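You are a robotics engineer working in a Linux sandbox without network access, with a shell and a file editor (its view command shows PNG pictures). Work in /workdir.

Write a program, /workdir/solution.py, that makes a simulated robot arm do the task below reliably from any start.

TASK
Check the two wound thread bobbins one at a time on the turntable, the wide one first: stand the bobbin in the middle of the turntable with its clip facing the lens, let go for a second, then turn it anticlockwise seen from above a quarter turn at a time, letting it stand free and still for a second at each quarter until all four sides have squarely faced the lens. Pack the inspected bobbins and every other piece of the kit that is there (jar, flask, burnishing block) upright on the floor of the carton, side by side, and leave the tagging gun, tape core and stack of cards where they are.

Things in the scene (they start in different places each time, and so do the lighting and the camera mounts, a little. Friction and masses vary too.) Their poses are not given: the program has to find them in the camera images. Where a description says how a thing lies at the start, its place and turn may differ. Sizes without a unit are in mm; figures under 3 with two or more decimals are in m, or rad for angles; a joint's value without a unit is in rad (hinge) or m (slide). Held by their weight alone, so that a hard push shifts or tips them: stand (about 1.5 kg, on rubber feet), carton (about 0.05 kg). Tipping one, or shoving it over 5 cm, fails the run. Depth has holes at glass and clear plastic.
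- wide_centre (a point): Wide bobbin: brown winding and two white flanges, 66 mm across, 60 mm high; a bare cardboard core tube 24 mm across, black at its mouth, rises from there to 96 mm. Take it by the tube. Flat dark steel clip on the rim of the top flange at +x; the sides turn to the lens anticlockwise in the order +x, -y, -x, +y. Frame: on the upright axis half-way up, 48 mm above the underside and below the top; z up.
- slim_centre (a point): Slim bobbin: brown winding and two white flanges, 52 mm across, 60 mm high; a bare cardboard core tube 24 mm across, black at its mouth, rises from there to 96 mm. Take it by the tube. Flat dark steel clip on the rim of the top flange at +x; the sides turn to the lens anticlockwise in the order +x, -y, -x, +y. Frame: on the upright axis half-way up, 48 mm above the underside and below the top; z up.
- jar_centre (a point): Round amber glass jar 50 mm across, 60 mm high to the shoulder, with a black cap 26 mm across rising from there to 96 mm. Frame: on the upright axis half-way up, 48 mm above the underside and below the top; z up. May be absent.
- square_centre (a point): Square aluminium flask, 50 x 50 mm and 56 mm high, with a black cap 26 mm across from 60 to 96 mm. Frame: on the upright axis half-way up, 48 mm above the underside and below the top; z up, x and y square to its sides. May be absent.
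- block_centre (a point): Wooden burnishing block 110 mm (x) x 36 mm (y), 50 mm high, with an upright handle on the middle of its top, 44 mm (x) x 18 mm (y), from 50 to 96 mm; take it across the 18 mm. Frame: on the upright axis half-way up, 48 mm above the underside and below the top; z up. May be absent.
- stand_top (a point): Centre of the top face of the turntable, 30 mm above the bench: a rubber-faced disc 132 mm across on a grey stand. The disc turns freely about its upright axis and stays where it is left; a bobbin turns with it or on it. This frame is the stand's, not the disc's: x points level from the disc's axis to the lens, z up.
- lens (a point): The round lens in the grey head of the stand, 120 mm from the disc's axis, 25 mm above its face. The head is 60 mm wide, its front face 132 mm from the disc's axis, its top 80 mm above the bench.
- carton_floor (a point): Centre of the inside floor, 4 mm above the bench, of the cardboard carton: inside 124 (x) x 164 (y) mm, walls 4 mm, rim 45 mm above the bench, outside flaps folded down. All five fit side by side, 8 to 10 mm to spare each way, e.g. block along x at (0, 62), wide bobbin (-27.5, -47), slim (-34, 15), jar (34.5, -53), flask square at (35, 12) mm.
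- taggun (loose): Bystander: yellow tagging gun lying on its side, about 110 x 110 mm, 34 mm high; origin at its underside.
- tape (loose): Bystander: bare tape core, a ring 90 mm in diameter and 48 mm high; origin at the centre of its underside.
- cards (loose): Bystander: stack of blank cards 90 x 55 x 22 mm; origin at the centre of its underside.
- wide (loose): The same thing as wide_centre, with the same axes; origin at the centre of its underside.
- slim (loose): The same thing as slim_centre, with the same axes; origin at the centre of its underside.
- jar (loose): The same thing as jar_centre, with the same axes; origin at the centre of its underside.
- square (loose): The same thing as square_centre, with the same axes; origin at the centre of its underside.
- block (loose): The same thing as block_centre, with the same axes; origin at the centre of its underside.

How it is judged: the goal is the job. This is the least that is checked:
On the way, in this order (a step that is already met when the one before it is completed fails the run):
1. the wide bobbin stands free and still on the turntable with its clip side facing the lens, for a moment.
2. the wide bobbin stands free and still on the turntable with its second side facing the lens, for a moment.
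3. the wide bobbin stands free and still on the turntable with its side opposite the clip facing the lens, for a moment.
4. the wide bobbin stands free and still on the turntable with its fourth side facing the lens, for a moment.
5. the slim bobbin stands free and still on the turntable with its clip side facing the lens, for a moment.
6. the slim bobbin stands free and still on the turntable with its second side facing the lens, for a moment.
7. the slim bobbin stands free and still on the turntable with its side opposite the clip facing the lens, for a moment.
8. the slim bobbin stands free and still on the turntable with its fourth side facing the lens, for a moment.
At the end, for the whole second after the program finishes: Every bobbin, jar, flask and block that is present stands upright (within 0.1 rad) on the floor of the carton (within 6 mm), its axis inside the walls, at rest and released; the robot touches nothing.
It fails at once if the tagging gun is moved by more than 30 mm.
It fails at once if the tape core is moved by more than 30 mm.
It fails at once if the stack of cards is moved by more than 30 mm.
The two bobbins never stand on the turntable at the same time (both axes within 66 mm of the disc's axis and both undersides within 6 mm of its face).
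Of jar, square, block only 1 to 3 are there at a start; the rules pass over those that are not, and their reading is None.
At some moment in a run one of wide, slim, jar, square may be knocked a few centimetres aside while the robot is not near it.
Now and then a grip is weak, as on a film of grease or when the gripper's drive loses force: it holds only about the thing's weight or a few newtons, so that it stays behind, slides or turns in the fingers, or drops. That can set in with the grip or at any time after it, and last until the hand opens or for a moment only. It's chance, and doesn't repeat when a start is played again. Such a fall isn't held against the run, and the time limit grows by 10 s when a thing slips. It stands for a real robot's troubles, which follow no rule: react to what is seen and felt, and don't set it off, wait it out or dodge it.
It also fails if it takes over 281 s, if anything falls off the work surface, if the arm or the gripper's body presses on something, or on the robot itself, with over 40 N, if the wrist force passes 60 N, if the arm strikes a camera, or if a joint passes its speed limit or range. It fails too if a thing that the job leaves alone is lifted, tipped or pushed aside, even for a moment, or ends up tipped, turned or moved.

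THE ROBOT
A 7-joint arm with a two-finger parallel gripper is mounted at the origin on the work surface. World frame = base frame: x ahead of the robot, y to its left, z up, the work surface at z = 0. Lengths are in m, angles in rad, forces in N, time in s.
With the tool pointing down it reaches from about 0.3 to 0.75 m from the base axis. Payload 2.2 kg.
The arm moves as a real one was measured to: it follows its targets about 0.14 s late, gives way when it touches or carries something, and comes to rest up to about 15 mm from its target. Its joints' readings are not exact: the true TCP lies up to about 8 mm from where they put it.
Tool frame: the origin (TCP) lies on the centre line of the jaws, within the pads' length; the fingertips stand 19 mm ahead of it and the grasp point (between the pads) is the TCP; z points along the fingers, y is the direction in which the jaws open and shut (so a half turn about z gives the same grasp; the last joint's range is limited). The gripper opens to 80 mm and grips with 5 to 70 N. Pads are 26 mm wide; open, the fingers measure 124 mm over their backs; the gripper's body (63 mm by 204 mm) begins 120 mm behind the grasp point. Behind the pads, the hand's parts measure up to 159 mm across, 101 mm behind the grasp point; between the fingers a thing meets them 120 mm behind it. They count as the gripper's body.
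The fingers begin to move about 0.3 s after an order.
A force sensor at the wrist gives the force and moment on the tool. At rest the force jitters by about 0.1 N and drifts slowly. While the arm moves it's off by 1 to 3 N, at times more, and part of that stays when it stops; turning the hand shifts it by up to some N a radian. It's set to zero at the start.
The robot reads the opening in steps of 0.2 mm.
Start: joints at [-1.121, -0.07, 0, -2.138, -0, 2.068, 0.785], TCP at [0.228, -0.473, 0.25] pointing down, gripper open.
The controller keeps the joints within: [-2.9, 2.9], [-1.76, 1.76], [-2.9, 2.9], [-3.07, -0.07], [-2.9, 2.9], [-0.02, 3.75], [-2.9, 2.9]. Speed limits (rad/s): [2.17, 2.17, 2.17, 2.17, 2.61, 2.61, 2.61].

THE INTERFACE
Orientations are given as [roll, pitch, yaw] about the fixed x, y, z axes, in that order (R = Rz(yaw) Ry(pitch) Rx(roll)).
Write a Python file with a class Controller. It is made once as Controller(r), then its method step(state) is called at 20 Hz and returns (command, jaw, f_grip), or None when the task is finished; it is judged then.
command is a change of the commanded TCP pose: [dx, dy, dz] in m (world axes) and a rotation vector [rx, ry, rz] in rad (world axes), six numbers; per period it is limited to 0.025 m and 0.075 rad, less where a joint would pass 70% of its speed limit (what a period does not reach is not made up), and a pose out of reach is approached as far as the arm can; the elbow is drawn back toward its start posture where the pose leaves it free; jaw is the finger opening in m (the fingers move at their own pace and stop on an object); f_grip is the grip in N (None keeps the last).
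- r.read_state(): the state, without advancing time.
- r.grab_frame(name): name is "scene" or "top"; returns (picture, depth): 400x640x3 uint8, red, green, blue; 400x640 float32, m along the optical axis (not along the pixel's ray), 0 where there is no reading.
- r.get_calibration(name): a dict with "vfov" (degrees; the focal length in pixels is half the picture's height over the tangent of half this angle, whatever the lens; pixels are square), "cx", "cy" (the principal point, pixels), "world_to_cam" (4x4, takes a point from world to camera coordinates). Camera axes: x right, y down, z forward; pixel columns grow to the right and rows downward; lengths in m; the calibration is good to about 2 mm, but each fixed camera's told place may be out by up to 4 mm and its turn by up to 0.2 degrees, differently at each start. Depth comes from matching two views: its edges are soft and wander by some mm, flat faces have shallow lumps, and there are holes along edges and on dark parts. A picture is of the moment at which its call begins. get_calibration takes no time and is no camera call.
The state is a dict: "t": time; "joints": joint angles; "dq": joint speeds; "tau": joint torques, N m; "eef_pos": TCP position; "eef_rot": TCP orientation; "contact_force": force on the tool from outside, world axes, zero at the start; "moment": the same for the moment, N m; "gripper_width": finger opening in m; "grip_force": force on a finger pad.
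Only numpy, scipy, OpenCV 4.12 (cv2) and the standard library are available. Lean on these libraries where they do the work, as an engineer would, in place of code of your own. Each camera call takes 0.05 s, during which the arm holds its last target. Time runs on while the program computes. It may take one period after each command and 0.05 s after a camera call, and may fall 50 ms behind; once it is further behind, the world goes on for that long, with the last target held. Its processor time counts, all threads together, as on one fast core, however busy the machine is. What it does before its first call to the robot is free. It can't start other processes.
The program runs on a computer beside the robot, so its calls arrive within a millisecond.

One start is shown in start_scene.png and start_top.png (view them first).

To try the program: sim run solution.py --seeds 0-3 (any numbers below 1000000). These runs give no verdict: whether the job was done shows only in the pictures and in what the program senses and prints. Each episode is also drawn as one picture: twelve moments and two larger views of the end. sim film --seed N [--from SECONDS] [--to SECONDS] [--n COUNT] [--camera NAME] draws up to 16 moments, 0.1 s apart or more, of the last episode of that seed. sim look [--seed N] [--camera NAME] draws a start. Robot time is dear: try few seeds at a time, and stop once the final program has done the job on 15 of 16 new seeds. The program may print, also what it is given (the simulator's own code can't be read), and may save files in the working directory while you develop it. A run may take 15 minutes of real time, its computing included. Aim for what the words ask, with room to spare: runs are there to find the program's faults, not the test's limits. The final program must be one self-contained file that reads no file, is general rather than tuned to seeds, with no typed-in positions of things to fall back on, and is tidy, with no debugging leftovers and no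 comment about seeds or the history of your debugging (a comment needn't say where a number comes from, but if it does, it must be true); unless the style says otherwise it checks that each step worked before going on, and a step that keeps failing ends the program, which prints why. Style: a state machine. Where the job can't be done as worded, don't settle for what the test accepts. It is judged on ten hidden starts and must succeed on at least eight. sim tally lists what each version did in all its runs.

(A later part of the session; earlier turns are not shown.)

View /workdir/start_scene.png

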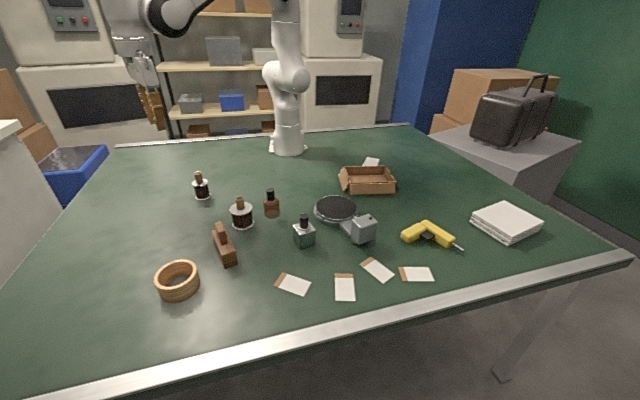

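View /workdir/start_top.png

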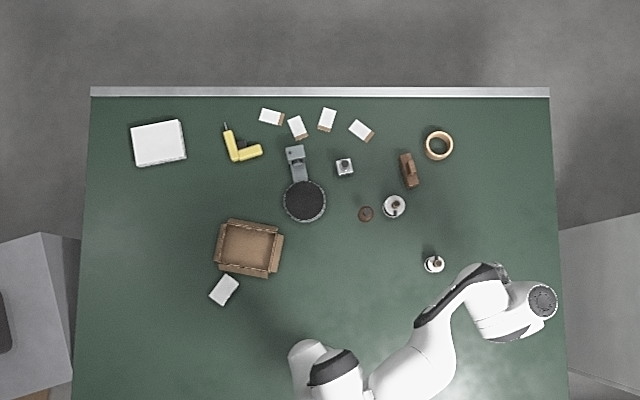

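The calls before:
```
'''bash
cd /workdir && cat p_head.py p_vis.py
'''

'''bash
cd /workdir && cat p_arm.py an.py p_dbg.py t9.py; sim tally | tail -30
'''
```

```text
"""Inspect two bobbins on a turntable, then pack them and the rest of the kit in a carton.

Depth finds things roughly; painted models matched to the colour picture place them exactly.
Each piece is pinched from two sides so that it sits on the tool axis. Wherever one is let go,
the camera's view of it then gives the local offset between the camera's and the arm's
coordinates, which the narrow gaps in the carton need.
"""
from collections import Counter, deque
from dataclasses import dataclass
from itertools import product

import cv2
import numpy as np
from scipy import ndimage, optimize
from scipy.spatial.distance import cdist
from scipy.spatial.transform import Rotation

cv2.setNumThreads(1)

# ------------------------------------------------------------------ geometry

HEIGHT = 0.096                  # of every piece of the kit
SHOULDER = 0.060                # the body's top, at most; above it is the neck
RADIUS = {"wide": 0.033, "slim": 0.026, "jar": 0.025}
HALF = {"square": (0.025, 0.025), "block": (0.055, 0.018)}
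NECK = {"wide": 0.024, "slim": 0.024, "jar": 0.026, "square": 0.026, "block": 0.018}
HANDLE_LENGTH = 0.044
SYMMETRY = {"square": np.pi / 2, "block": np.pi}
BOBBINS = ("wide", "slim")
ORDER = ("wide", "slim", "square", "block", "jar")
DISC_Z, DISC_R = 0.030, 0.066
HEAD_X, HEAD_Z = 0.155, 0.080   # middle of the top of the stand's head
FLOOR_Z, RIM_Z, WALL = 0.004, 0.045, 0.004
INSIDE = np.array([0.062, 0.082])   # half sizes of the carton's floor
QUARTER = np.pi / 2


def wrap(angle, period=2 * np.pi):
    return (angle + period / 2) % period - period / 2


def unit(angle):
    return np.array([np.cos(angle), np.sin(angle)])


def turn(xy, angle):
    c, s = unit(angle)
    return np.asarray(xy) @ np.array([[c, s], [-s, c]])


def bearing(xy):
    return np.arctan2(xy[1], xy[0])


def apart(a, b):
    return np.hypot(a[0] - b[0], a[1] - b[1])


def span(kind):
    """Radius of the circle round a piece's footprint."""
    return np.hypot(*HALF[kind]) if kind in HALF else RADIUS[kind]


def lying_height(kind):
    """Height of the axis of a piece that lies on its side."""
    return HALF[kind][1] if kind in HALF else RADIUS[kind]


def neck_length(kind):
    """Size of a piece's neck at right angles to the usual grasp; it lies level when the piece has toppled."""
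    return HANDLE_LENGTH if kind == "block" else NECK[kind]


def circle(radius, n=24):
    return radius * unit(np.arange(n) * 2 * np.pi / n).T


def rectangle(hx, hy, x=0.0):
    return np.array([[x + hx, hy], [x - hx, hy], [x - hx, -hy], [x + hx, -hy]])


def at(outline, *heights):
    """A flat outline repeated at each of the heights, as 3-D points."""
    return np.vstack([np.c_[outline, np.full(len(outline), z)] for z in heights])


def posed(points, pose, z=0.0):
    """Points of an upright thing in the world, given its (x, y, yaw) and the height it stands at."""
    return np.c_[turn(points[:, :2], pose[2]) + pose[:2], points[:, 2] + z]


def laid(points, pose, z):
    """Points of a fallen piece in the world, given (x, y, heading, pitch) of its axis and the
    height z, all at the middle of its body. Its own x stays level."""
    along, up = turn(np.c_[points[:, 2] - SHOULDER / 2, points[:, 1]], pose[3]).T
    return np.c_[turn(np.c_[along, points[:, 0]], pose[2]) + pose[:2], up + z]


def column(xy, radius, z0, z1):
    return at(circle(radius, 12) + xy[:2], z0, z1)


# A model is a list of (name of a colour, convex set of points), to be painted in order.

def prism(name, outline, z0, z1):
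    return [(name + " side", at(outline, z0, z1)), (name, at(outline, z1))]


def box(name, outline, z0, z1):
    sides = [(f"{name} side {i}", at(outline[[i - 1, i]], z0, z1)) for i in range(4)]
    return sides + [(name, at(outline, z1))]


def bobbin_model(radius):
    return (prism("foot", circle(radius), 0, 0.003)
            + [("winding", at(circle(radius - 0.0045), 0.003, 0.057)),
               ("flange", at(circle(radius), 0.057, SHOULDER)),
               ("clip", at(rectangle(0.0078, 0.0047, radius - 0.0076), SHOULDER, 0.062))]
            + prism("tube", circle(0.012), SHOULDER, HEIGHT)
            + [("mouth", at(circle(0.009), HEIGHT))])


def carton_model():
    inner, outer = rectangle(*INSIDE), rectangle(*INSIDE + WALL)
    walls, flaps, rims = [], [], []
    for i in range(4):
        edge, normal = [i - 1, i], unit(i * QUARTER)
        hinge = inner[edge] + WALL * normal
        walls.append((f"wall {i}", at(inner[edge], FLOOR_Z, RIM_Z)))
        flaps.append((f"flap {i}", np.r_[at(hinge, RIM_Z), at(hinge + 0.0197 * normal, 0.0085)]))
        rims.append((f"rim {i}", at(np.r_[inner[edge], outer[edge]], RIM_Z)))
    return [("floor", at(inner, FLOOR_Z))] + walls + flaps + rims


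MODELS = {
    "wide": bobbin_model(RADIUS["wide"]),
    "slim": bobbin_model(RADIUS["slim"]),
    "jar": ([("glass side", at(circle(0.025), 0, 0.055)),
             ("glass", np.r_[at(circle(0.025), 0.055), at(circle(0.013), SHOULDER)])]
            + prism("cap", circle(0.013), SHOULDER, HEIGHT)),
    "square": (box("body", rectangle(*HALF["square"]), 0, 0.056)
               + prism("cap", circle(0.013), 0.056, HEIGHT)),
    "block": (box("body", rectangle(*HALF["block"]), 0, 0.050)
              + box("handle", rectangle(0.022, 0.009), 0.050, HEIGHT)),
    "carton": carton_model(),
    "stand": ([("arm", at(rectangle(0.045, 0.024, 0.095), 0, 0.016))]
              + prism("base", circle(0.069, 48), 0, 0.020)
              + [("disc side", at(circle(DISC_R, 48), 0.020, DISC_Z)),
                 ("disc", at(circle(DISC_R - 0.001, 48), DISC_Z))]
              + box("head", rectangle(0.023, 0.030, HEAD_X), 0, HEAD_Z)),
}


def outlines(kind):
    """Cross-sections of a piece's body and neck."""
    body = rectangle(*HALF[kind]) if kind in HALF else circle(RADIUS[kind])
    neck = rectangle(HANDLE_LENGTH / 2, NECK[kind] / 2) if kind == "block" else circle(NECK[kind] / 2)
    return body, neck


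def fallen_model(kind, neck_nearer):
    """A piece seen from the side, painted from its farther end to its nearer one."""
    body, neck = outlines(kind)
    top = {"block": 0.050, "square": 0.056}.get(kind, SHOULDER)
    stack = [("body", body, 0, top), ("neck", neck, top, HEIGHT)]
    if kind in BOBBINS:
        stack[:1] = [("flange", body, 0, 0.003), ("winding", circle(RADIUS[kind] - 0.0045), 0.003, 0.057),
                     ("flange", body, 0.057, top)]
    if not neck_nearer:
        stack = [(name, outline, z1, z0) for name, outline, z0, z1 in reversed(stack)]
    return [part for layer in stack for part in prism(*layer)]


# ------------------------------------------------------------------ vision

SEARCH_RADIUS = 0.2             # round the place where a piece was lost


class View:
    """An averaged colour and depth picture, with its calibration."""

    def __init__(self, frames, calibration):
        self.rgb = np.mean([f[0] for f in frames], axis=0, dtype=np.float32)
        depths = np.array([f[1] for f in frames])
        hits = (depths > 0).sum(axis=0, dtype=np.float32)
        self.valid = hits > 0
        self.depth = depths.sum(axis=0) / np.maximum(hits, 1)
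        self.focal = len(hits) / 2 / np.tan(np.radians(calibration["vfov"]) / 2)
        self.centre = np.array([calibration["cx"], calibration["cy"]])
        self.to_cam = np.asarray(calibration["world_to_cam"])
        self.eye = -self.to_cam[:3, :3].T @ self.to_cam[:3, 3]

    def project(self, points):
        cam = points @ self.to_cam[:3, :3].T + self.to_cam[:3, 3]
        return cam[:, :2] / cam[:, 2:] * self.focal + self.centre

    def hull(self, points):
        return cv2.convexHull(self.project(points).astype(np.float32))

    def outline(self, points):
        """Mask of the pixels that the hull of the points covers."""
        mask = np.zeros(self.valid.shape, np.uint8)
        cv2.fillConvexPoly(mask, np.round(self.hull(points)).astype(np.int32), 1)
        return mask > 0


class Fit:
    """Matches a painted model to the picture near a pose.

    The colours of its faces, and of sectors of the background, are solved for at every pose
    tried, so the lighting doesn't matter. Only a bobbin's clip is required to be dark.
    """

    ZOOM, SECTORS, BLUR, MARGIN = 4, 12, 0.8, 3

    def __init__(self, view, model, pose, z=0.0, ignore=(), region=None, place=posed, ceiling=255.0):
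        self.view, self.z, self.place = view, z, place
        self.names = sorted({name for name, _ in model})
        self.count = self.SECTORS + len(self.names)
        self.points = np.vstack([p for _, p in model])
        ends = np.cumsum([len(p) for _, p in model])
        self.parts = [(self.SECTORS + self.names.index(name), slice(end - len(p), end))
                      for (name, p), end in zip(model, ends)]

        uv = view.project(place(self.points, pose, z) if region is None else region)
        size = np.array(view.valid.shape[::-1])
        self.corner = np.clip(uv.min(axis=0) - self.MARGIN - 2, 0, size - 8).astype(int)
        far = np.clip(uv.max(axis=0) + self.MARGIN + 3, self.corner + 8, size).astype(int)
        window = self.window = np.s_[self.corner[1]:far[1], self.corner[0]:far[0]]
        self.shape = rows, cols = tuple((far - self.corner)[::-1])
        v, u = np.mgrid[:rows * self.ZOOM, :cols * self.ZOOM]
        around = np.arctan2(v - v.mean(), u - u.mean()) / (2 * np.pi) % 1
        self.background = (around * self.SECTORS).astype(np.uint8)
        self.bins = ((v // self.ZOOM) * cols + u // self.ZOOM) * self.count

        if region is None:
            covered = self.coverage(pose)[..., self.SECTORS:].sum(axis=2) > 0.5
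        else:
            covered = view.outline(region)[window]
        self.used = ndimage.distance_transform_edt(~covered) <= self.MARGIN
        for points in ignore:
            self.used &= ~ndimage.binary_dilation(view.outline(points)[window])
        picture = cv2.GaussianBlur(np.minimum(view.rgb[window], ceiling), (0, 0), self.BLUR)
        self.pixels = (cv2.cvtColor(picture, cv2.COLOR_RGB2YCrCb) * [1.0, 2.5, 2.5])[self.used]
        self.silhouette = None

    def expect(self, silhouette, unless):
        """Have the model fill a rough silhouette, and leave out the pixels of other things round it."""
        keep = (silhouette | ~unless)[self.window]
        self.pixels = self.pixels[keep[self.used]]
        self.used &= keep
        self.silhouette = silhouette[self.window][self.used]

    def coverage(self, pose):
        """The share that each colour has of each pixel."""
        uv = self.view.project(self.place(self.points, pose, self.z))
        uv = np.round(((uv - self.corner + 0.5) * self.ZOOM - 0.5) * 16).astype(np.int32)
        labels = self.background.copy()
        for label, part in self.parts:
            cv2.fillConvexPoly(labels, cv2.convexHull(uv[part]), label, shift=4)
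        counts = np.bincount((self.bins + labels).ravel(), minlength=np.prod(self.shape) * self.count)
        share = counts.reshape(*self.shape, self.count).astype(np.float32) / self.ZOOM ** 2
        return cv2.GaussianBlur(share, (3, 3), self.BLUR)

    def misfit(self, pose):
        share = self.coverage(pose)[self.used].astype(float)
        weight = np.full(self.count, 0.05)
        prior = np.tile(self.pixels.mean(axis=0), (self.count, 1))
        if "clip" in self.names:
            clip = self.SECTORS + self.names.index("clip")
            weight[clip], prior[clip] = 100.0, (60, 0, 0)
        colours = np.linalg.solve(share.T @ share + np.diag(weight),
                                  share.T @ self.pixels + weight[:, None] * prior)
        misfit = np.sqrt(((share @ colours - self.pixels) ** 2).sum(axis=1) + 100).mean() - 10
        if self.silhouette is not None:
            misfit += 25 * np.abs(share[:, self.SECTORS:].sum(axis=1) - self.silhouette).mean()
        return misfit

    def best_yaw(self, pose, period):
        return min((np.r_[pose[:2], yaw] for yaw in np.arange(0, period, 0.2)), key=self.misfit)

    def refine(self, pose, shift, *twist):
        """The best pose nearby and its misfit; shift and twist are the search's first steps."""
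        step = np.r_[shift, shift, twist]
        simplex = np.vstack([np.zeros(len(pose)), np.eye(len(pose))])
        best = optimize.minimize(
            lambda d: self.misfit(pose + d * step), simplex[0], method="Nelder-Mead",
            options=dict(initial_simplex=simplex, xatol=0.1, fatol=1.0, maxfev=25 * len(pose)))
        return pose + best.x * step, best.fun


def fit_fixture(view, kind, pose, ignore=(), shifts=(0.004, 0.001)):
    """Exact pose of the stand or the carton, from a rough one."""
    for shift in shifts:
        inside = [posed(at(rectangle(*INSIDE - 0.008), RIM_Z), pose)] if kind == "carton" else []
        fit = Fit(view, MODELS[kind], pose, ignore=[*ignore, *inside])
        pose, _ = fit.refine(pose, shift, 8 * shift)
    return pose


class Overhead(View):
    """The top camera's view, and the things that can be found in it."""

    def __init__(self, frames, calibration):
        super().__init__(frames, calibration)
        v, u = np.ogrid[:self.valid.shape[0], :self.valid.shape[1]]
        u, v = np.float32((u - self.centre[0]) / self.focal), np.float32((v - self.centre[1]) / self.focal)
        x, y, z = (float(origin) + self.depth * (u * a + v * b + c)
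                   for origin, (a, b, c) in zip(self.eye, np.float32(self.to_cam[:3, :3].T)))
        self.xy = np.dstack([x, y])
        self.area = self.valid & (x > 0.12) & (x * x + y * y < 0.86 ** 2)
        bench = self.area & (np.abs(z) < 0.014)
        samples = np.c_[x[bench], y[bench], np.ones(bench.sum())][::9]
        a, b, c = np.float32(np.linalg.lstsq(samples, z[bench][::9], rcond=None)[0])
        height = np.where(self.valid, z - a * x - b * y - c, 0)
        self.robot = cv2.dilate(np.uint8(height > 0.16), np.ones((11, 11))) > 0
        self.area &= ~self.robot
        total, weight = (cv2.GaussianBlur(np.float32(layer), (0, 0), 1.0) for layer in (height, self.valid))
        self.height = np.where(self.valid, total / np.maximum(weight, 0.01), 0)
        red, green, blue = cv2.split(self.rgb)
        self.brown = (red > 1.06 * green) & (green - blue < 2.2 * (red - green))

    def on_plane(self, mask, z):
        """World x, y of the masked pixels, taken to lie at height z."""
        uv = (np.argwhere(mask)[:, ::-1] - self.centre) / self.focal
        rays = np.c_[uv, np.ones(len(uv))] @ self.to_cam[:3, :3]
        return self.eye[:2] + rays[:, :2] * (z - self.eye[2]) / rays[:, 2:]

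    def peaks(self):
        """Places and heights of the things that are about as tall as an upright piece."""
        tall = self.area & (self.height > 0.055)
        xy, height = self.xy[tall], self.height[tall]
        free, found = np.ones(len(xy), bool), []
        while free.any() and height[free].max() > 0.069:
            summit = np.where(free, height, 0).argmax()
            distance = np.linalg.norm(xy - xy[summit], axis=1)
            top = free & (distance < 0.035) & (height > height[summit] - 0.012)
            if top.sum() >= 6 and height[summit] >= height[distance < 0.012].max():
                found.append(np.r_[xy[top].mean(axis=0), height[summit]])
            free &= distance > 0.035
        return found

    def find_piece(self, kind, xy, z=0.0, ignore=()):
        """Exact (x, y, yaw) of an upright piece near xy."""
        pose, _ = self.try_piece(kind, xy, z, ignore, span(kind) + 0.004)
        if kind not in BOBBINS:
            return Fit(self, MODELS[kind], pose, z, ignore).refine(pose, 0.001, 0.06 * (kind in SYMMETRY))[0]
        # Cut off the light down to that of the tube's shadow, which could be taken for the clip.
        ceiling = 0.65 * float(np.percentile(self.rgb[self.shoulder(pose, z)], 70))
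        fit = Fit(self, MODELS[kind], pose, z, ignore, ceiling=ceiling)
        return fit.refine(fit.best_yaw(pose, 2 * np.pi), 0.001, 0.06)[0]

    def try_piece(self, kind, xy, z, ignore, radius):
        """Rough pose and misfit of a kind of piece, judged within a radius of xy."""
        pose = np.r_[xy[:2], 0.0]
        model = [part for part in MODELS[kind] if part[0] != "clip"]
        fit = Fit(self, model, pose, z, ignore, column(xy, radius, z, z + SHOULDER))
        twist = 0.0
        if kind in SYMMETRY:
            pose, twist = fit.best_yaw(pose, SYMMETRY[kind]), 0.1
        starts = [pose + (x, y, 0) for x, y in product(np.linspace(-0.009, 0.009, 7), repeat=2)]
        starts.sort(key=fit.misfit)
        return min((fit.refine(start, 0.002, twist) for start in starts[:2]), key=lambda result: result[1])

    def find_fallen(self, kind, near, background, ignore):
        """(x, y, heading, pitch) and height of a piece that isn't upright, or None.

        It is whatever stands out from the background heights and isn't among the ignored solids.
        """
        new = np.where(self.valid, self.area & (self.height > background + 0.016), kind == "jar")
        for points in ignore:
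            new &= ~ndimage.binary_dilation(self.outline(points), iterations=3)
        labels, _ = ndimage.label(ndimage.binary_opening(new & ~self.robot, np.ones((4, 4))))
        blobs = [labels == i for i in np.flatnonzero(np.bincount(labels.ravel()) > 110) if i]
        blob = min(blobs, key=lambda b: apart(self.on_plane(b, 0.03).mean(axis=0), near), default=None)
        if blob is None:
            return None
        radius, top = lying_height(kind), np.percentile(self.height[blob], 98)
        flat = top < 2 * radius + 0.010
        xy = self.on_plane(blob, max(radius, top - 0.04)).mean(axis=0)
        if apart(xy, near) > SEARCH_RADIUS + 0.1:
            return None

        def height_at(pitch):
            """Of the body's middle, given how high the neck or the body looks in the blurred depth."""
            cos, sin = np.abs(np.cos(pitch)), np.sin(pitch)
            rise = max(0.066 * sin + 0.012 * cos - 0.010, 0.030 * abs(sin) + radius * cos - 0.006)
            return radius if flat else max(radius, top - rise)

        def fit_at(pose):
            z = height_at(pose[3])
            neck_nearer = np.r_[np.cos(pose[3]) * unit(pose[2]), np.sin(pose[3])] @ (self.eye - [*xy, z]) > 0
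            region = column(xy, 0.072, height_at(0), height_at(0))
            fit = Fit(self, fallen_model(kind, neck_nearer), pose, z, ignore, region, laid)
            fit.expect(blob, unless=background > 0.014)
            return fit

        tried, twist = [], (0.15, 0.0 if flat else 0.15)
        for pitch in (0.0,) if flat else (-0.2, 0.3, 0.8, 1.25):
            starts = [np.r_[xy - 0.004 * unit(heading), heading, pitch] for heading in np.arange(16) * np.pi / 8]
            starts.sort(key=lambda pose: fit_at(pose).misfit(pose))
            tried += [fit_at(pose).refine(pose, 0.005, *twist) for pose in starts[:3 if flat else 2]]
        pose = min(tried, key=lambda result: result[1])[0]
        pose = fit_at(pose).refine(pose, 0.002, *twist)[0]
        if pose[3] > QUARTER:
            pose[2:] = pose[2] + np.pi, np.pi - pose[3]
        return pose, height_at(pose[3])

    def shoulder(self, xy, z=0.0):
        """Mask of the top of the body of any piece that stands at xy."""
        return (self.outline(column(xy, 0.023, z + SHOULDER, z + SHOULDER))
                & ~self.outline(column(xy, 0.013, z + SHOULDER, z + HEIGHT)))

    def could_stand(self, kind, peak, z):
        """Whether the peak can be this piece, upright at height z."""
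        if not 0.069 < peak[2] - z < 0.106:
            return False
        # The wide bobbin is almost that tall on its side, but then shows its brown winding.
        return kind != "wide" or self.brown[self.shoulder(peak, z)].mean() < 0.4

    def find_kit(self, places):
        """Which piece stands at each of the places, as {kind: place}."""
        kit, others = {}, []
        for xy in places:
            shoulder = self.shoulder(xy)
            if (~self.valid[shoulder]).mean() > 0.45:
                kit["jar"] = xy
            elif self.brown[shoulder].mean() > 0.4:
                kit["block"] = xy
            else:
                others.append(xy)
        if len(others) >= 2:
            kinds = ("wide", "slim", "square")[:len(others)]
            misfit = [[self.try_piece(kind, xy, 0.0, (), 0.036)[1] for kind in kinds] for xy in others]
            for i, j in zip(*optimize.linear_sum_assignment(np.log(misfit))):
                kit[kinds[j]] = others[i]
        return kit

    def find_stand(self):
        dark = self.rgb.max(axis=2) < 0.6 * np.percentile(self.rgb[self.area], 99)
        flat = self.area & dark & (np.abs(self.height - DISC_Z) < 0.016)
        room = ndimage.distance_transform_edt(ndimage.binary_closing(flat))
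        if room.max() < 10:
            return None
        centre = self.on_plane(room > 0.8 * room.max(), DISC_Z).mean(axis=0)
        neck = at(rectangle(0.012, 0.018, 0.090), 0.016)
        head = at(rectangle(0.020, 0.027, HEAD_X), HEAD_Z)

        def likeness(pose):
            tall = self.height[self.outline(posed(head, pose))] > 0.066
            red, green, blue = self.rgb[self.outline(posed(neck, pose))].mean(axis=0)
            return tall.mean() + 5 * min(red, blue) / green

        pose = max((np.r_[centre, yaw] for yaw in np.arange(-np.pi, np.pi, 0.06)), key=likeness)
        return fit_fixture(self, "stand", pose)

    def find_carton(self):
        labels, _ = ndimage.label(ndimage.binary_opening(self.brown & self.area))
        sizes = np.bincount(labels.ravel(), minlength=2)[1:]
        if sizes.max() < 1000:
            return None
        xy = self.on_plane(labels == sizes.argmax() + 1, 0.015)
        yaw = min(np.arange(-QUARTER, QUARTER, 0.02), key=lambda a: np.ptp(xy @ unit(a)))
        local = turn(xy, -yaw)
        centre = turn((local.min(axis=0) + local.max(axis=0)) / 2, yaw)
        return fit_fixture(self, "carton", np.r_[centre, yaw])

    def follow_carton(self, pose, ignore):
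        """The carton's pose, given its last one; it is light and may have been shoved."""
        new = fit_fixture(self, "carton", pose, ignore, shifts=(0.002,))
        change = new - pose
        if np.hypot(*change[:2]) < 0.001 and abs(change[2]) < 0.012:
            return pose + 0.3 * change
        return fit_fixture(self, "carton", new, ignore, shifts=(0.008, 0.003, 0.001))


class HandEye:
    """The offset from the top camera's x, y to the arm's, as a Gaussian process over the bench."""

    def __init__(self, first_guess):
        self.first_guess = first_guess
        self.places, self.offsets = [], []

    def learn(self, seen, commanded):
        self.places.append(seen[:2])
        self.offsets.append(commanded[:2] - seen[:2] - self.first_guess)

    def to_arm(self, xy):
        xy = np.asarray(xy[:2])
        if not self.places:
            return xy + self.first_guess
        places = np.array([xy, *self.places])
        kernel = 25 * np.exp(-((places[:, None] - places) ** 2).sum(axis=2) / (2 * 0.45 ** 2))
        weights = np.linalg.solve(kernel[1:, 1:] + 0.5 * np.eye(len(self.places)), kernel[0, 1:])
        return xy + self.first_guess + weights @ np.array(self.offsets)

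    def to_camera(self, xy):
        return 2 * xy[:2] - self.to_arm(xy)


# ------------------------------------------------------------------ layout of the carton

EXAMPLE_LAYOUT = {"block": (0, 62), "wide": (-27.5, -47), "slim": (-34, 15),
                  "jar": (34.5, -53), "square": (35, 12)}     # mm, in the carton's frame


def gaps(kinds, places, fixed):
    """Gaps of the pieces to the walls and to each other; none for the first `fixed` among themselves."""
    half = np.array([HALF.get(kind, (0, 0)) for kind in kinds])
    radius = np.array([RADIUS.get(kind, 0) for kind in kinds])
    room = (INSIDE - half - radius[:, None])[fixed:]
    i, j = np.triu_indices(len(kinds), 1)
    i, j = i[j >= fixed], j[j >= fixed]
    q = np.abs(places[i] - places[j]) - half[i] - half[j]
    between = np.hypot(*np.maximum(q, 0).T) + np.minimum(q.max(axis=1), 0) - radius[i] - radius[j]
    return np.r_[(room - places[fixed:]).ravel(), (room + places[fixed:]).ravel(), between]


def spread(packed, slots):
    """Moves the slots to where their gaps are widest; returns them and the narrowest gap."""
    kinds = [*packed, *slots]

    def gaps_mm(x):
        places = np.array([*packed.values(), *(x.reshape(-1, 2) / 1000)])
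        return 1000 * gaps(kinds, places, len(packed))

    def crowding(x):
        g = gaps_mm(x)
        return np.log(np.exp(2 * (g.min() - g)).sum()) / 2 - g.min()

    x = optimize.minimize(crowding, 1000 * np.ravel(list(slots.values())), method="SLSQP").x
    return dict(zip(slots, x.reshape(-1, 2) / 1000)), gaps_mm(x).min() / 1000


def plan_layout(kinds):
    slots = {kind: np.array(EXAMPLE_LAYOUT[kind]) / 1000 for kind in kinds}
    starts = [slots]
    if "jar" in kinds and "square" not in kinds:
        starts.append({**slots, "jar": np.array(EXAMPLE_LAYOUT["square"]) / 1000})
    return max((spread({}, start) for start in starts), key=lambda plan: plan[1])[0]
```

```text
# ------------------------------------------------------------------ the arm

DT = 0.05
YAW_RANGE = (-1.85, 3.4)        # of the hand, relative to its bearing, within the last joint's range
FINGERTIP = 0.019               # ahead of the TCP
GRIP, FIRM_GRIP = 40.0, 70.0    # N


class Dropped(Exception):
    """The piece is no longer between the fingers."""


class WeakGrip(Exception):
    """The force on the pads has fallen off."""


def hand_rotation(pose):
    return Rotation.from_euler("xyz", [np.pi, pose[4], pose[3]])


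def reachable_yaw(yaw, xy):
    return np.clip(yaw, bearing(xy) + YAW_RANGE[0], bearing(xy) + YAW_RANGE[1])


def finger_room(xy, yaw, opening, circles):
    """Gap between the open fingers and circles (x, y, radius, ...), counted up to what is ample."""
    outside = np.abs(turn(circles[:, :2] - xy[:2], -yaw)) - (0.013, opening / 2 + 0.022)
    return min((np.hypot(*np.maximum(outside, 0).T) - circles[:, 2]).min(), 0.012)


class Arm:
    """Motions as generators that yield once a period. A pose is (x, y, z, yaw, tilt).

    A PI loop on the measured pose takes out what the joints' friction and speed limits leave.
    """

    LIMIT = np.array([0.003, 0.003, 0.003, 0.01, 0.01, 0.025])
    KP = np.array([0.9, 0.35, 0.3, 0.7, 0.7, 0.7])      # radial, tangential, up, and about them
    KI = np.array([5.5, 3.5, 3.5, 4.0, 4.0, 5.0])

    def __init__(self, state):
        self.state = state
        self.goal = np.r_[state["eef_pos"], state["eef_rot"][2], 0.0]
        self.recent = deque([self.goal.copy()] * 5, maxlen=5)
        self.integral, self.trim, self.error = np.zeros(6), np.zeros(6), np.zeros(6)
        self.jaw, self.grip = 0.08, GRIP
        self.holding = None     # width of what is held
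        self.weakened = False   # the present grip has been weak
        self.resting = False    # in contact: leave the position alone

    @property
    def position(self):
        return self.state["eef_pos"]

    @property
    def width(self):
        return self.state["gripper_width"]

    def command(self):
        last = self.recent[-1]
        self.recent.append(self.goal.copy())
        due = 0.3 * self.recent[0] + 0.7 * self.recent[1]
        measured = Rotation.from_euler("xyz", self.state["eef_rot"])
        self.error = np.r_[due[:3] - self.position, (hand_rotation(due) * measured.inv()).as_rotvec()]
        frame = np.kron(np.eye(2), Rotation.from_euler("z", bearing(self.position)).as_matrix())
        error = np.clip(self.error @ frame, -self.LIMIT, self.LIMIT)
        if self.resting:
            error[:5] = 0
        self.integral += frame @ (self.KI * error * DT)
        trim = self.integral + frame @ (self.KP * error)
        step = np.r_[self.goal[:3] - last[:3], (hand_rotation(self.goal) * hand_rotation(last).inv()).as_rotvec()]
        step, self.trim = step + trim - self.trim, trim
        return step, self.jaw, self.grip

    def tick(self):
        yield
        if self.holding and self.width < self.holding - 0.008:
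            self.holding = None
            raise Dropped
        if self.holding and self.state["grip_force"] < 0.75 * self.grip:
            self.weakened = True

    def wait(self, seconds):
        for _ in range(round(seconds / DT)):
            yield from self.tick()

    def pose(self, xy=None, z=None, yaw=None, tilt=0.0):
        """The present goal with some of its parts replaced."""
        return np.r_[self.goal[:2] if xy is None else xy[:2], self.goal[2] if z is None else z,
                     self.goal[3] if yaw is None else yaw, tilt]

    def move(self, *poses, speed=0.3, bulge=np.zeros(2), need_grip=False):
        """Through the poses, each leg starting just before the last one ends.

        The middle of the last leg is displaced sideways by bulge.
        """
        self.resting = False
        origin, legs, end = self.goal.copy(), [], 0.0
        for i, (source, destination) in enumerate(zip([origin, *poses], poses)):
            leg, swing = destination - source, bearing(destination) - bearing(source)
            bow = np.r_[bulge, 0, 0, 0] * (i == len(poses) - 1)
            length = np.hypot(np.linalg.norm(leg[:3]), 2.3 * np.linalg.norm(bow))
            twist = max(abs(leg[3]), abs(leg[3] - swing), 1.1 * abs(swing)) + 1.3 * abs(leg[4])
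            duration = max(length / speed, 2.0 * np.sqrt(length), twist / 0.85, 0.2)
            start = max(end - 0.2, 0.0)
            legs.append((start, duration, leg, bow))
            end = start + duration
        for t in np.arange(DT, end + DT, DT):
            self.goal = origin.copy()
            for start, duration, leg, bow in legs:
                u = (1 - np.cos(np.pi * np.clip((t - start) / duration, 0, 1))) / 2
                self.goal += u * leg + 4 * u * (1 - u) * bow
            yield from self.tick()
            if need_grip and self.weakened:
                raise WeakGrip

    def brake(self):
        """Bring the goal to a stop from whatever speed it has."""
        step = self.recent[-1] - self.recent[-2]
        for share in (0.75, 0.5, 0.25):
            self.goal += share * step
            yield from self.tick()

    def settle(self, tolerance=0.002, timeout=1.2):
        """Until the hand is over its goal and at its yaw."""
        yield from self.wait(0.2)
        for _ in range(round(timeout / DT)):
            if np.hypot(*self.error[:2]) < tolerance and abs(self.error[5]) < 0.015:
                return
            yield from self.tick()

    def lower(self, z, speed, limit=3.5):
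        """Straight down to z, or until something pushes back; returns whether it did."""
        self.resting = False
        forces = deque([self.state["contact_force"][2]] * 16, maxlen=16)
        pace = 0.0
        for _ in range(round((abs(self.goal[2] - z) / speed + 1.2) / DT)):
            pace = min(speed, pace + 0.25 * DT, np.sqrt(0.3 * max(self.goal[2] - z, 0)))
            self.goal[2] = max(z, self.goal[2] - pace * DT)
            yield from self.tick()
            force = self.state["contact_force"][2]
            if force - np.median(list(forces)[:10]) > limit:
                self.rest()
                return True
            forces.append(force)
            if self.goal[2] <= z and self.position[2] < z + 0.0015:
                break
        return False

    def rest(self):
        """Stop pushing: the goal's height becomes the present one."""
        self.goal[2] = self.position[2]
        self.resting = True

    def close(self, force):
        """Close until the fingers stop; returns their opening."""
        self.jaw, self.grip, self.weakened = 0.0, force, False
        widths = deque(maxlen=3)
        for i in range(40):
            yield
            self.resting |= self.state["grip_force"] > 3.0
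            widths.append(self.width)
            if i > 8 and np.ptp(widths) < 0.0005:
                break
        return self.width

    def open(self, width):
        self.jaw, self.holding = width, None
        for _ in range(30):
            yield
            if self.width > width - 0.004:
                break


import pickle,sys,glob,os,numpy as np,cv2
from v import save,hcol
def run(n=None):
    f=sorted(glob.glob('data/run_*.pkl'),key=os.path.getmtime)[-1] if n is None else glob.glob(f'data/run_{n}*.pkl')[0]
    return pickle.load(open(f,'rb'))
def dump(log,a,b,k=1):
    np.set_printoptions(precision=1,suppress=True,linewidth=220)
    for st,g,e,tr,nm,h,p in log[::k]:
        if a<=st['t']<=b: print('%.2f'%st['t'],st['eef_pos']*1e3,'y%.2f'%g[3],'e',e[:3]*1e3,'F',st['contact_force'],'w%.1f %.1f'%(st['gripper_width']*1e3,st['grip_force']),'.'.join(nm[:-1] if nm[-1:]==['tick'] else nm))
def plot(log,a,b,name='o1.png',rows=3):
    H=np.full((400*rows,1600,3),255,np.uint8); T=(b-a)/rows
    for r in range(rows):
        L=[l for l in log if a+r*T<=l[0]['t']<a+(r+1)*T]; y0=400*r+130; X=[(l[0]['t']-a-r*T)/T*1600 for l in L]
        pl=lambda ys,c,w=1:cv2.polylines(H,[np.array(list(zip(X,ys)),np.int32)],False,c,w)
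        for m in range(-4,5,2): cv2.line(H,(0,y0+m*15),(1600,y0+m*15),(210,210,210))
        k=0
        for i,l in enumerate(L):
            if i==0 or l[4][:3]!=L[i-1][4][:3]:
                k+=1; cv2.line(H,(int(X[i]),y0-120),(int(X[i]),y0+260),(200,200,200)); cv2.putText(H,'%.1f '%l[0]['t']+[n for n in l[4] if n!='tick'][-1] if l[4] else '',(int(X[i]),y0-115+(k%4)*11),0,.35,(0,0,0))
        for c,co in enumerate([(255,0,0),(0,160,0),(0,0,255)]): pl([y0-np.clip(l[2][c]*15e3,-90,90) for l in L],co)
        pl([y0+170-l[0]['contact_force'][2]*8 for l in L],(0,0,0)); pl([y0+265-l[0]['eef_pos'][2]*700 for l in L],(200,0,200)); pl([y0+265-l[0]['gripper_width']*1000 for l in L],(255,140,0)); pl([y0+265-l[0]['grip_force']*2 for l in L],(0,180,180))
    save(name,H)


import pickle as _pk, time as _tm, traceback as _tb, os as _os
_Base = Controller
class Controller(_Base):
    def __init__(s, r):
        s.log=[]; s.frames=[]; s.ev=[]; s.id=None; s.side=[]
        super().__init__(r)
    def say(s,t):
        super().say(t); s.ev.append((s.arm.state['t'],t))
    def capture(s,camera,kind=View):
        v=super().capture(camera,kind)
        s.frames.append((s.arm.state['t'],camera,v.rgb.round().astype(np.uint8),v.depth.astype(np.float32),s.robot.get_calibration(camera)))
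        return v
    def locate(s,*a):
        p=s.piece; ex=p.pose.copy(); rel=p.anchor if p.just_placed else None; ok=super().locate(*a)
        if rel is not None or not ok or apart(ex,p.pose)>.003:
          s.say(f"  loc {p.kind} {ok} z{p.z} d {((p.pose-ex)[:2]*1e3).round(1)} {np.degrees(wrap(p.pose[2]-ex[2],SYMMETRY.get(p.kind,2*np.pi))):.1f}deg"+(f" off {((rel-p.pose[:2])*1e3).round(1)} tg {((p.pose-s.target)[:2]*1e3).round(1)} oa {s.off_axis*1e3:.1f} yaw {s.target[2]:.2f} dz {s.relz*1e3:.1f}" if rel is not None else '')+(f" carton {(s.carton*1e3).round(1)}" if p.z==FLOOR_Z else ''))
        s.ev.append((s.arm.state['t'],('loc',len(s.frames)-1,p.kind,s.stand.copy(),s.carton.copy(),[(q.kind,q.pose.copy(),q.z,q.packed) for q in s.pieces])))
        return ok
    def set_down(s):
        n=yield from super().set_down()
        s.relz=s.arm.position[2]-s.piece.z-GRIP_Z-s.z_error
        return n
    def step(s,st):
        try: out=super().step(st)
        except Exception: _tb.print_exc(file=__import__('sys').stdout); out=None
        g=s.machine.gi_yieldfrom if s.machine.gi_frame else None; names=[]
        while g is not None: names.append(g.__name__); g=g.gi_yieldfrom
        st['wall']=_tm.time()
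        s.log.append((st,s.arm.goal.copy(),s.arm.error.copy(),s.arm.trim.copy(),names,s.arm.holding,s.piece.kind if s.piece else None))
        if st['t']>getattr(s,'tmax',279) and out is not None: print('TIMEOUT'); out=None
        if out is None:
            n='/workdir/data/run_%d_%d.pkl'%(int(_tm.time())%100000,_os.getpid()); _pk.dump((s.log,s.frames,s.ev),open(n,'wb')); print(n,'guess',s.hand_eye and (s.hand_eye.first_guess*1e3).round(1))
        return out
from an import *
from solution import *
import time
tiles=[];bad=0;tot=0;tt=0
for n in open('list.txt').read().split()[int(sys.argv[1])::3]:
    log,fr,ev=run(n[4:]); e=[e for t,e in ev if isinstance(e,tuple)][0]; f=fr[0]; V=Overhead([f[2:4]],f[4])
    for k,p,z,_ in e[5]:
        pk=min(V.peaks(),key=lambda q:apart(q,p))[:2]; t0=time.process_time()
        ps=[V.find_piece(k,pk+d) for d in ([0,0],[.004,0],[-.004,0],[0,.004],[0,-.004])]; tt+=time.process_time()-t0
        m=np.median(ps,0); per=SYMMETRY.get(k,2*np.pi)
        d=[apart(q,m) for q in ps]; a=[abs(wrap(q[2]-ps[0][2],per)) for q in ps]; tot+=1
        if max(d)>.0012 or max(a)>(.12 if k in BOBBINS else .05):
            F=Fit(V,MODELS[k],ps[0],region=column(pk,span(k)+.004,0,.06)); print(n,k,np.round(d,4)*1e3,np.degrees(a).round(),[round(float(F.misfit(q)),1) for q in ps])
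print(tot,tt/tot/5)
versions 1-6: 17 runs
version 7, inj_drop.py: 2 runs, on seeds 7-8; peak wrist force 19 N, highest fall 89 mm, largest shift of a thing to be left alone 0 mm
version 8, inj_top.py: 1 runs, on seeds 2; peak wrist force 11 N, highest fall 4 mm, largest shift of a thing to be left alone 0 mm
version 9, dbg.py: 4 runs, on seeds 10-13; peak wrist force 15 N, highest fall 6 mm, largest shift of a thing to be left alone 0 mm
version 10, surv.py: 30 runs, on seeds 100-129; peak wrist force 2 N, highest fall 0 mm, largest shift of a thing to be left alone 0 mm
version 11, inj_e1.py: 1 runs, on seeds 119; peak wrist force 11 N, highest fall 3 mm, largest shift of a thing to be left alone 0 mm
version 12, inj_drop.py: 1 runs, on seeds 7; peak wrist force 13 N, highest fall 82 mm, largest shift of a thing to be left alone 14 mm
version 13, inj_e2.py: 1 runs, on seeds 112; peak wrist force 8 N, highest fall 12 mm, largest shift of a thing to be left alone 9 mm
version 14, inj_e1.py: 1 runs, on seeds 119; peak wrist force 8 N, highest fall 2 mm, largest shift of a thing to be left alone 0 mm
version 15, dbg.py: 3 runs, on seeds 20-22; peak wrist force 14 N, highest fall 0 mm, largest shift of a thing to be left alone 0 mm
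version 16, solution.py: 8 runs, on seeds 200-207; peak wrist force 14 N, highest fall 5 mm, largest shift of a thing to be left alone 0 mm
version 17, d34.py: 1 runs, on seeds 205; peak wrist force 9 N, highest fall 2 mm, largest shift of a thing to be left alone 0 mm
version 18, dbg.py: 2 runs, on seeds 202,205; peak wrist force 14 N, highest fall 3 mm, largest shift of a thing to be left alone 0 mm
The program as it stands hasn't run.
```

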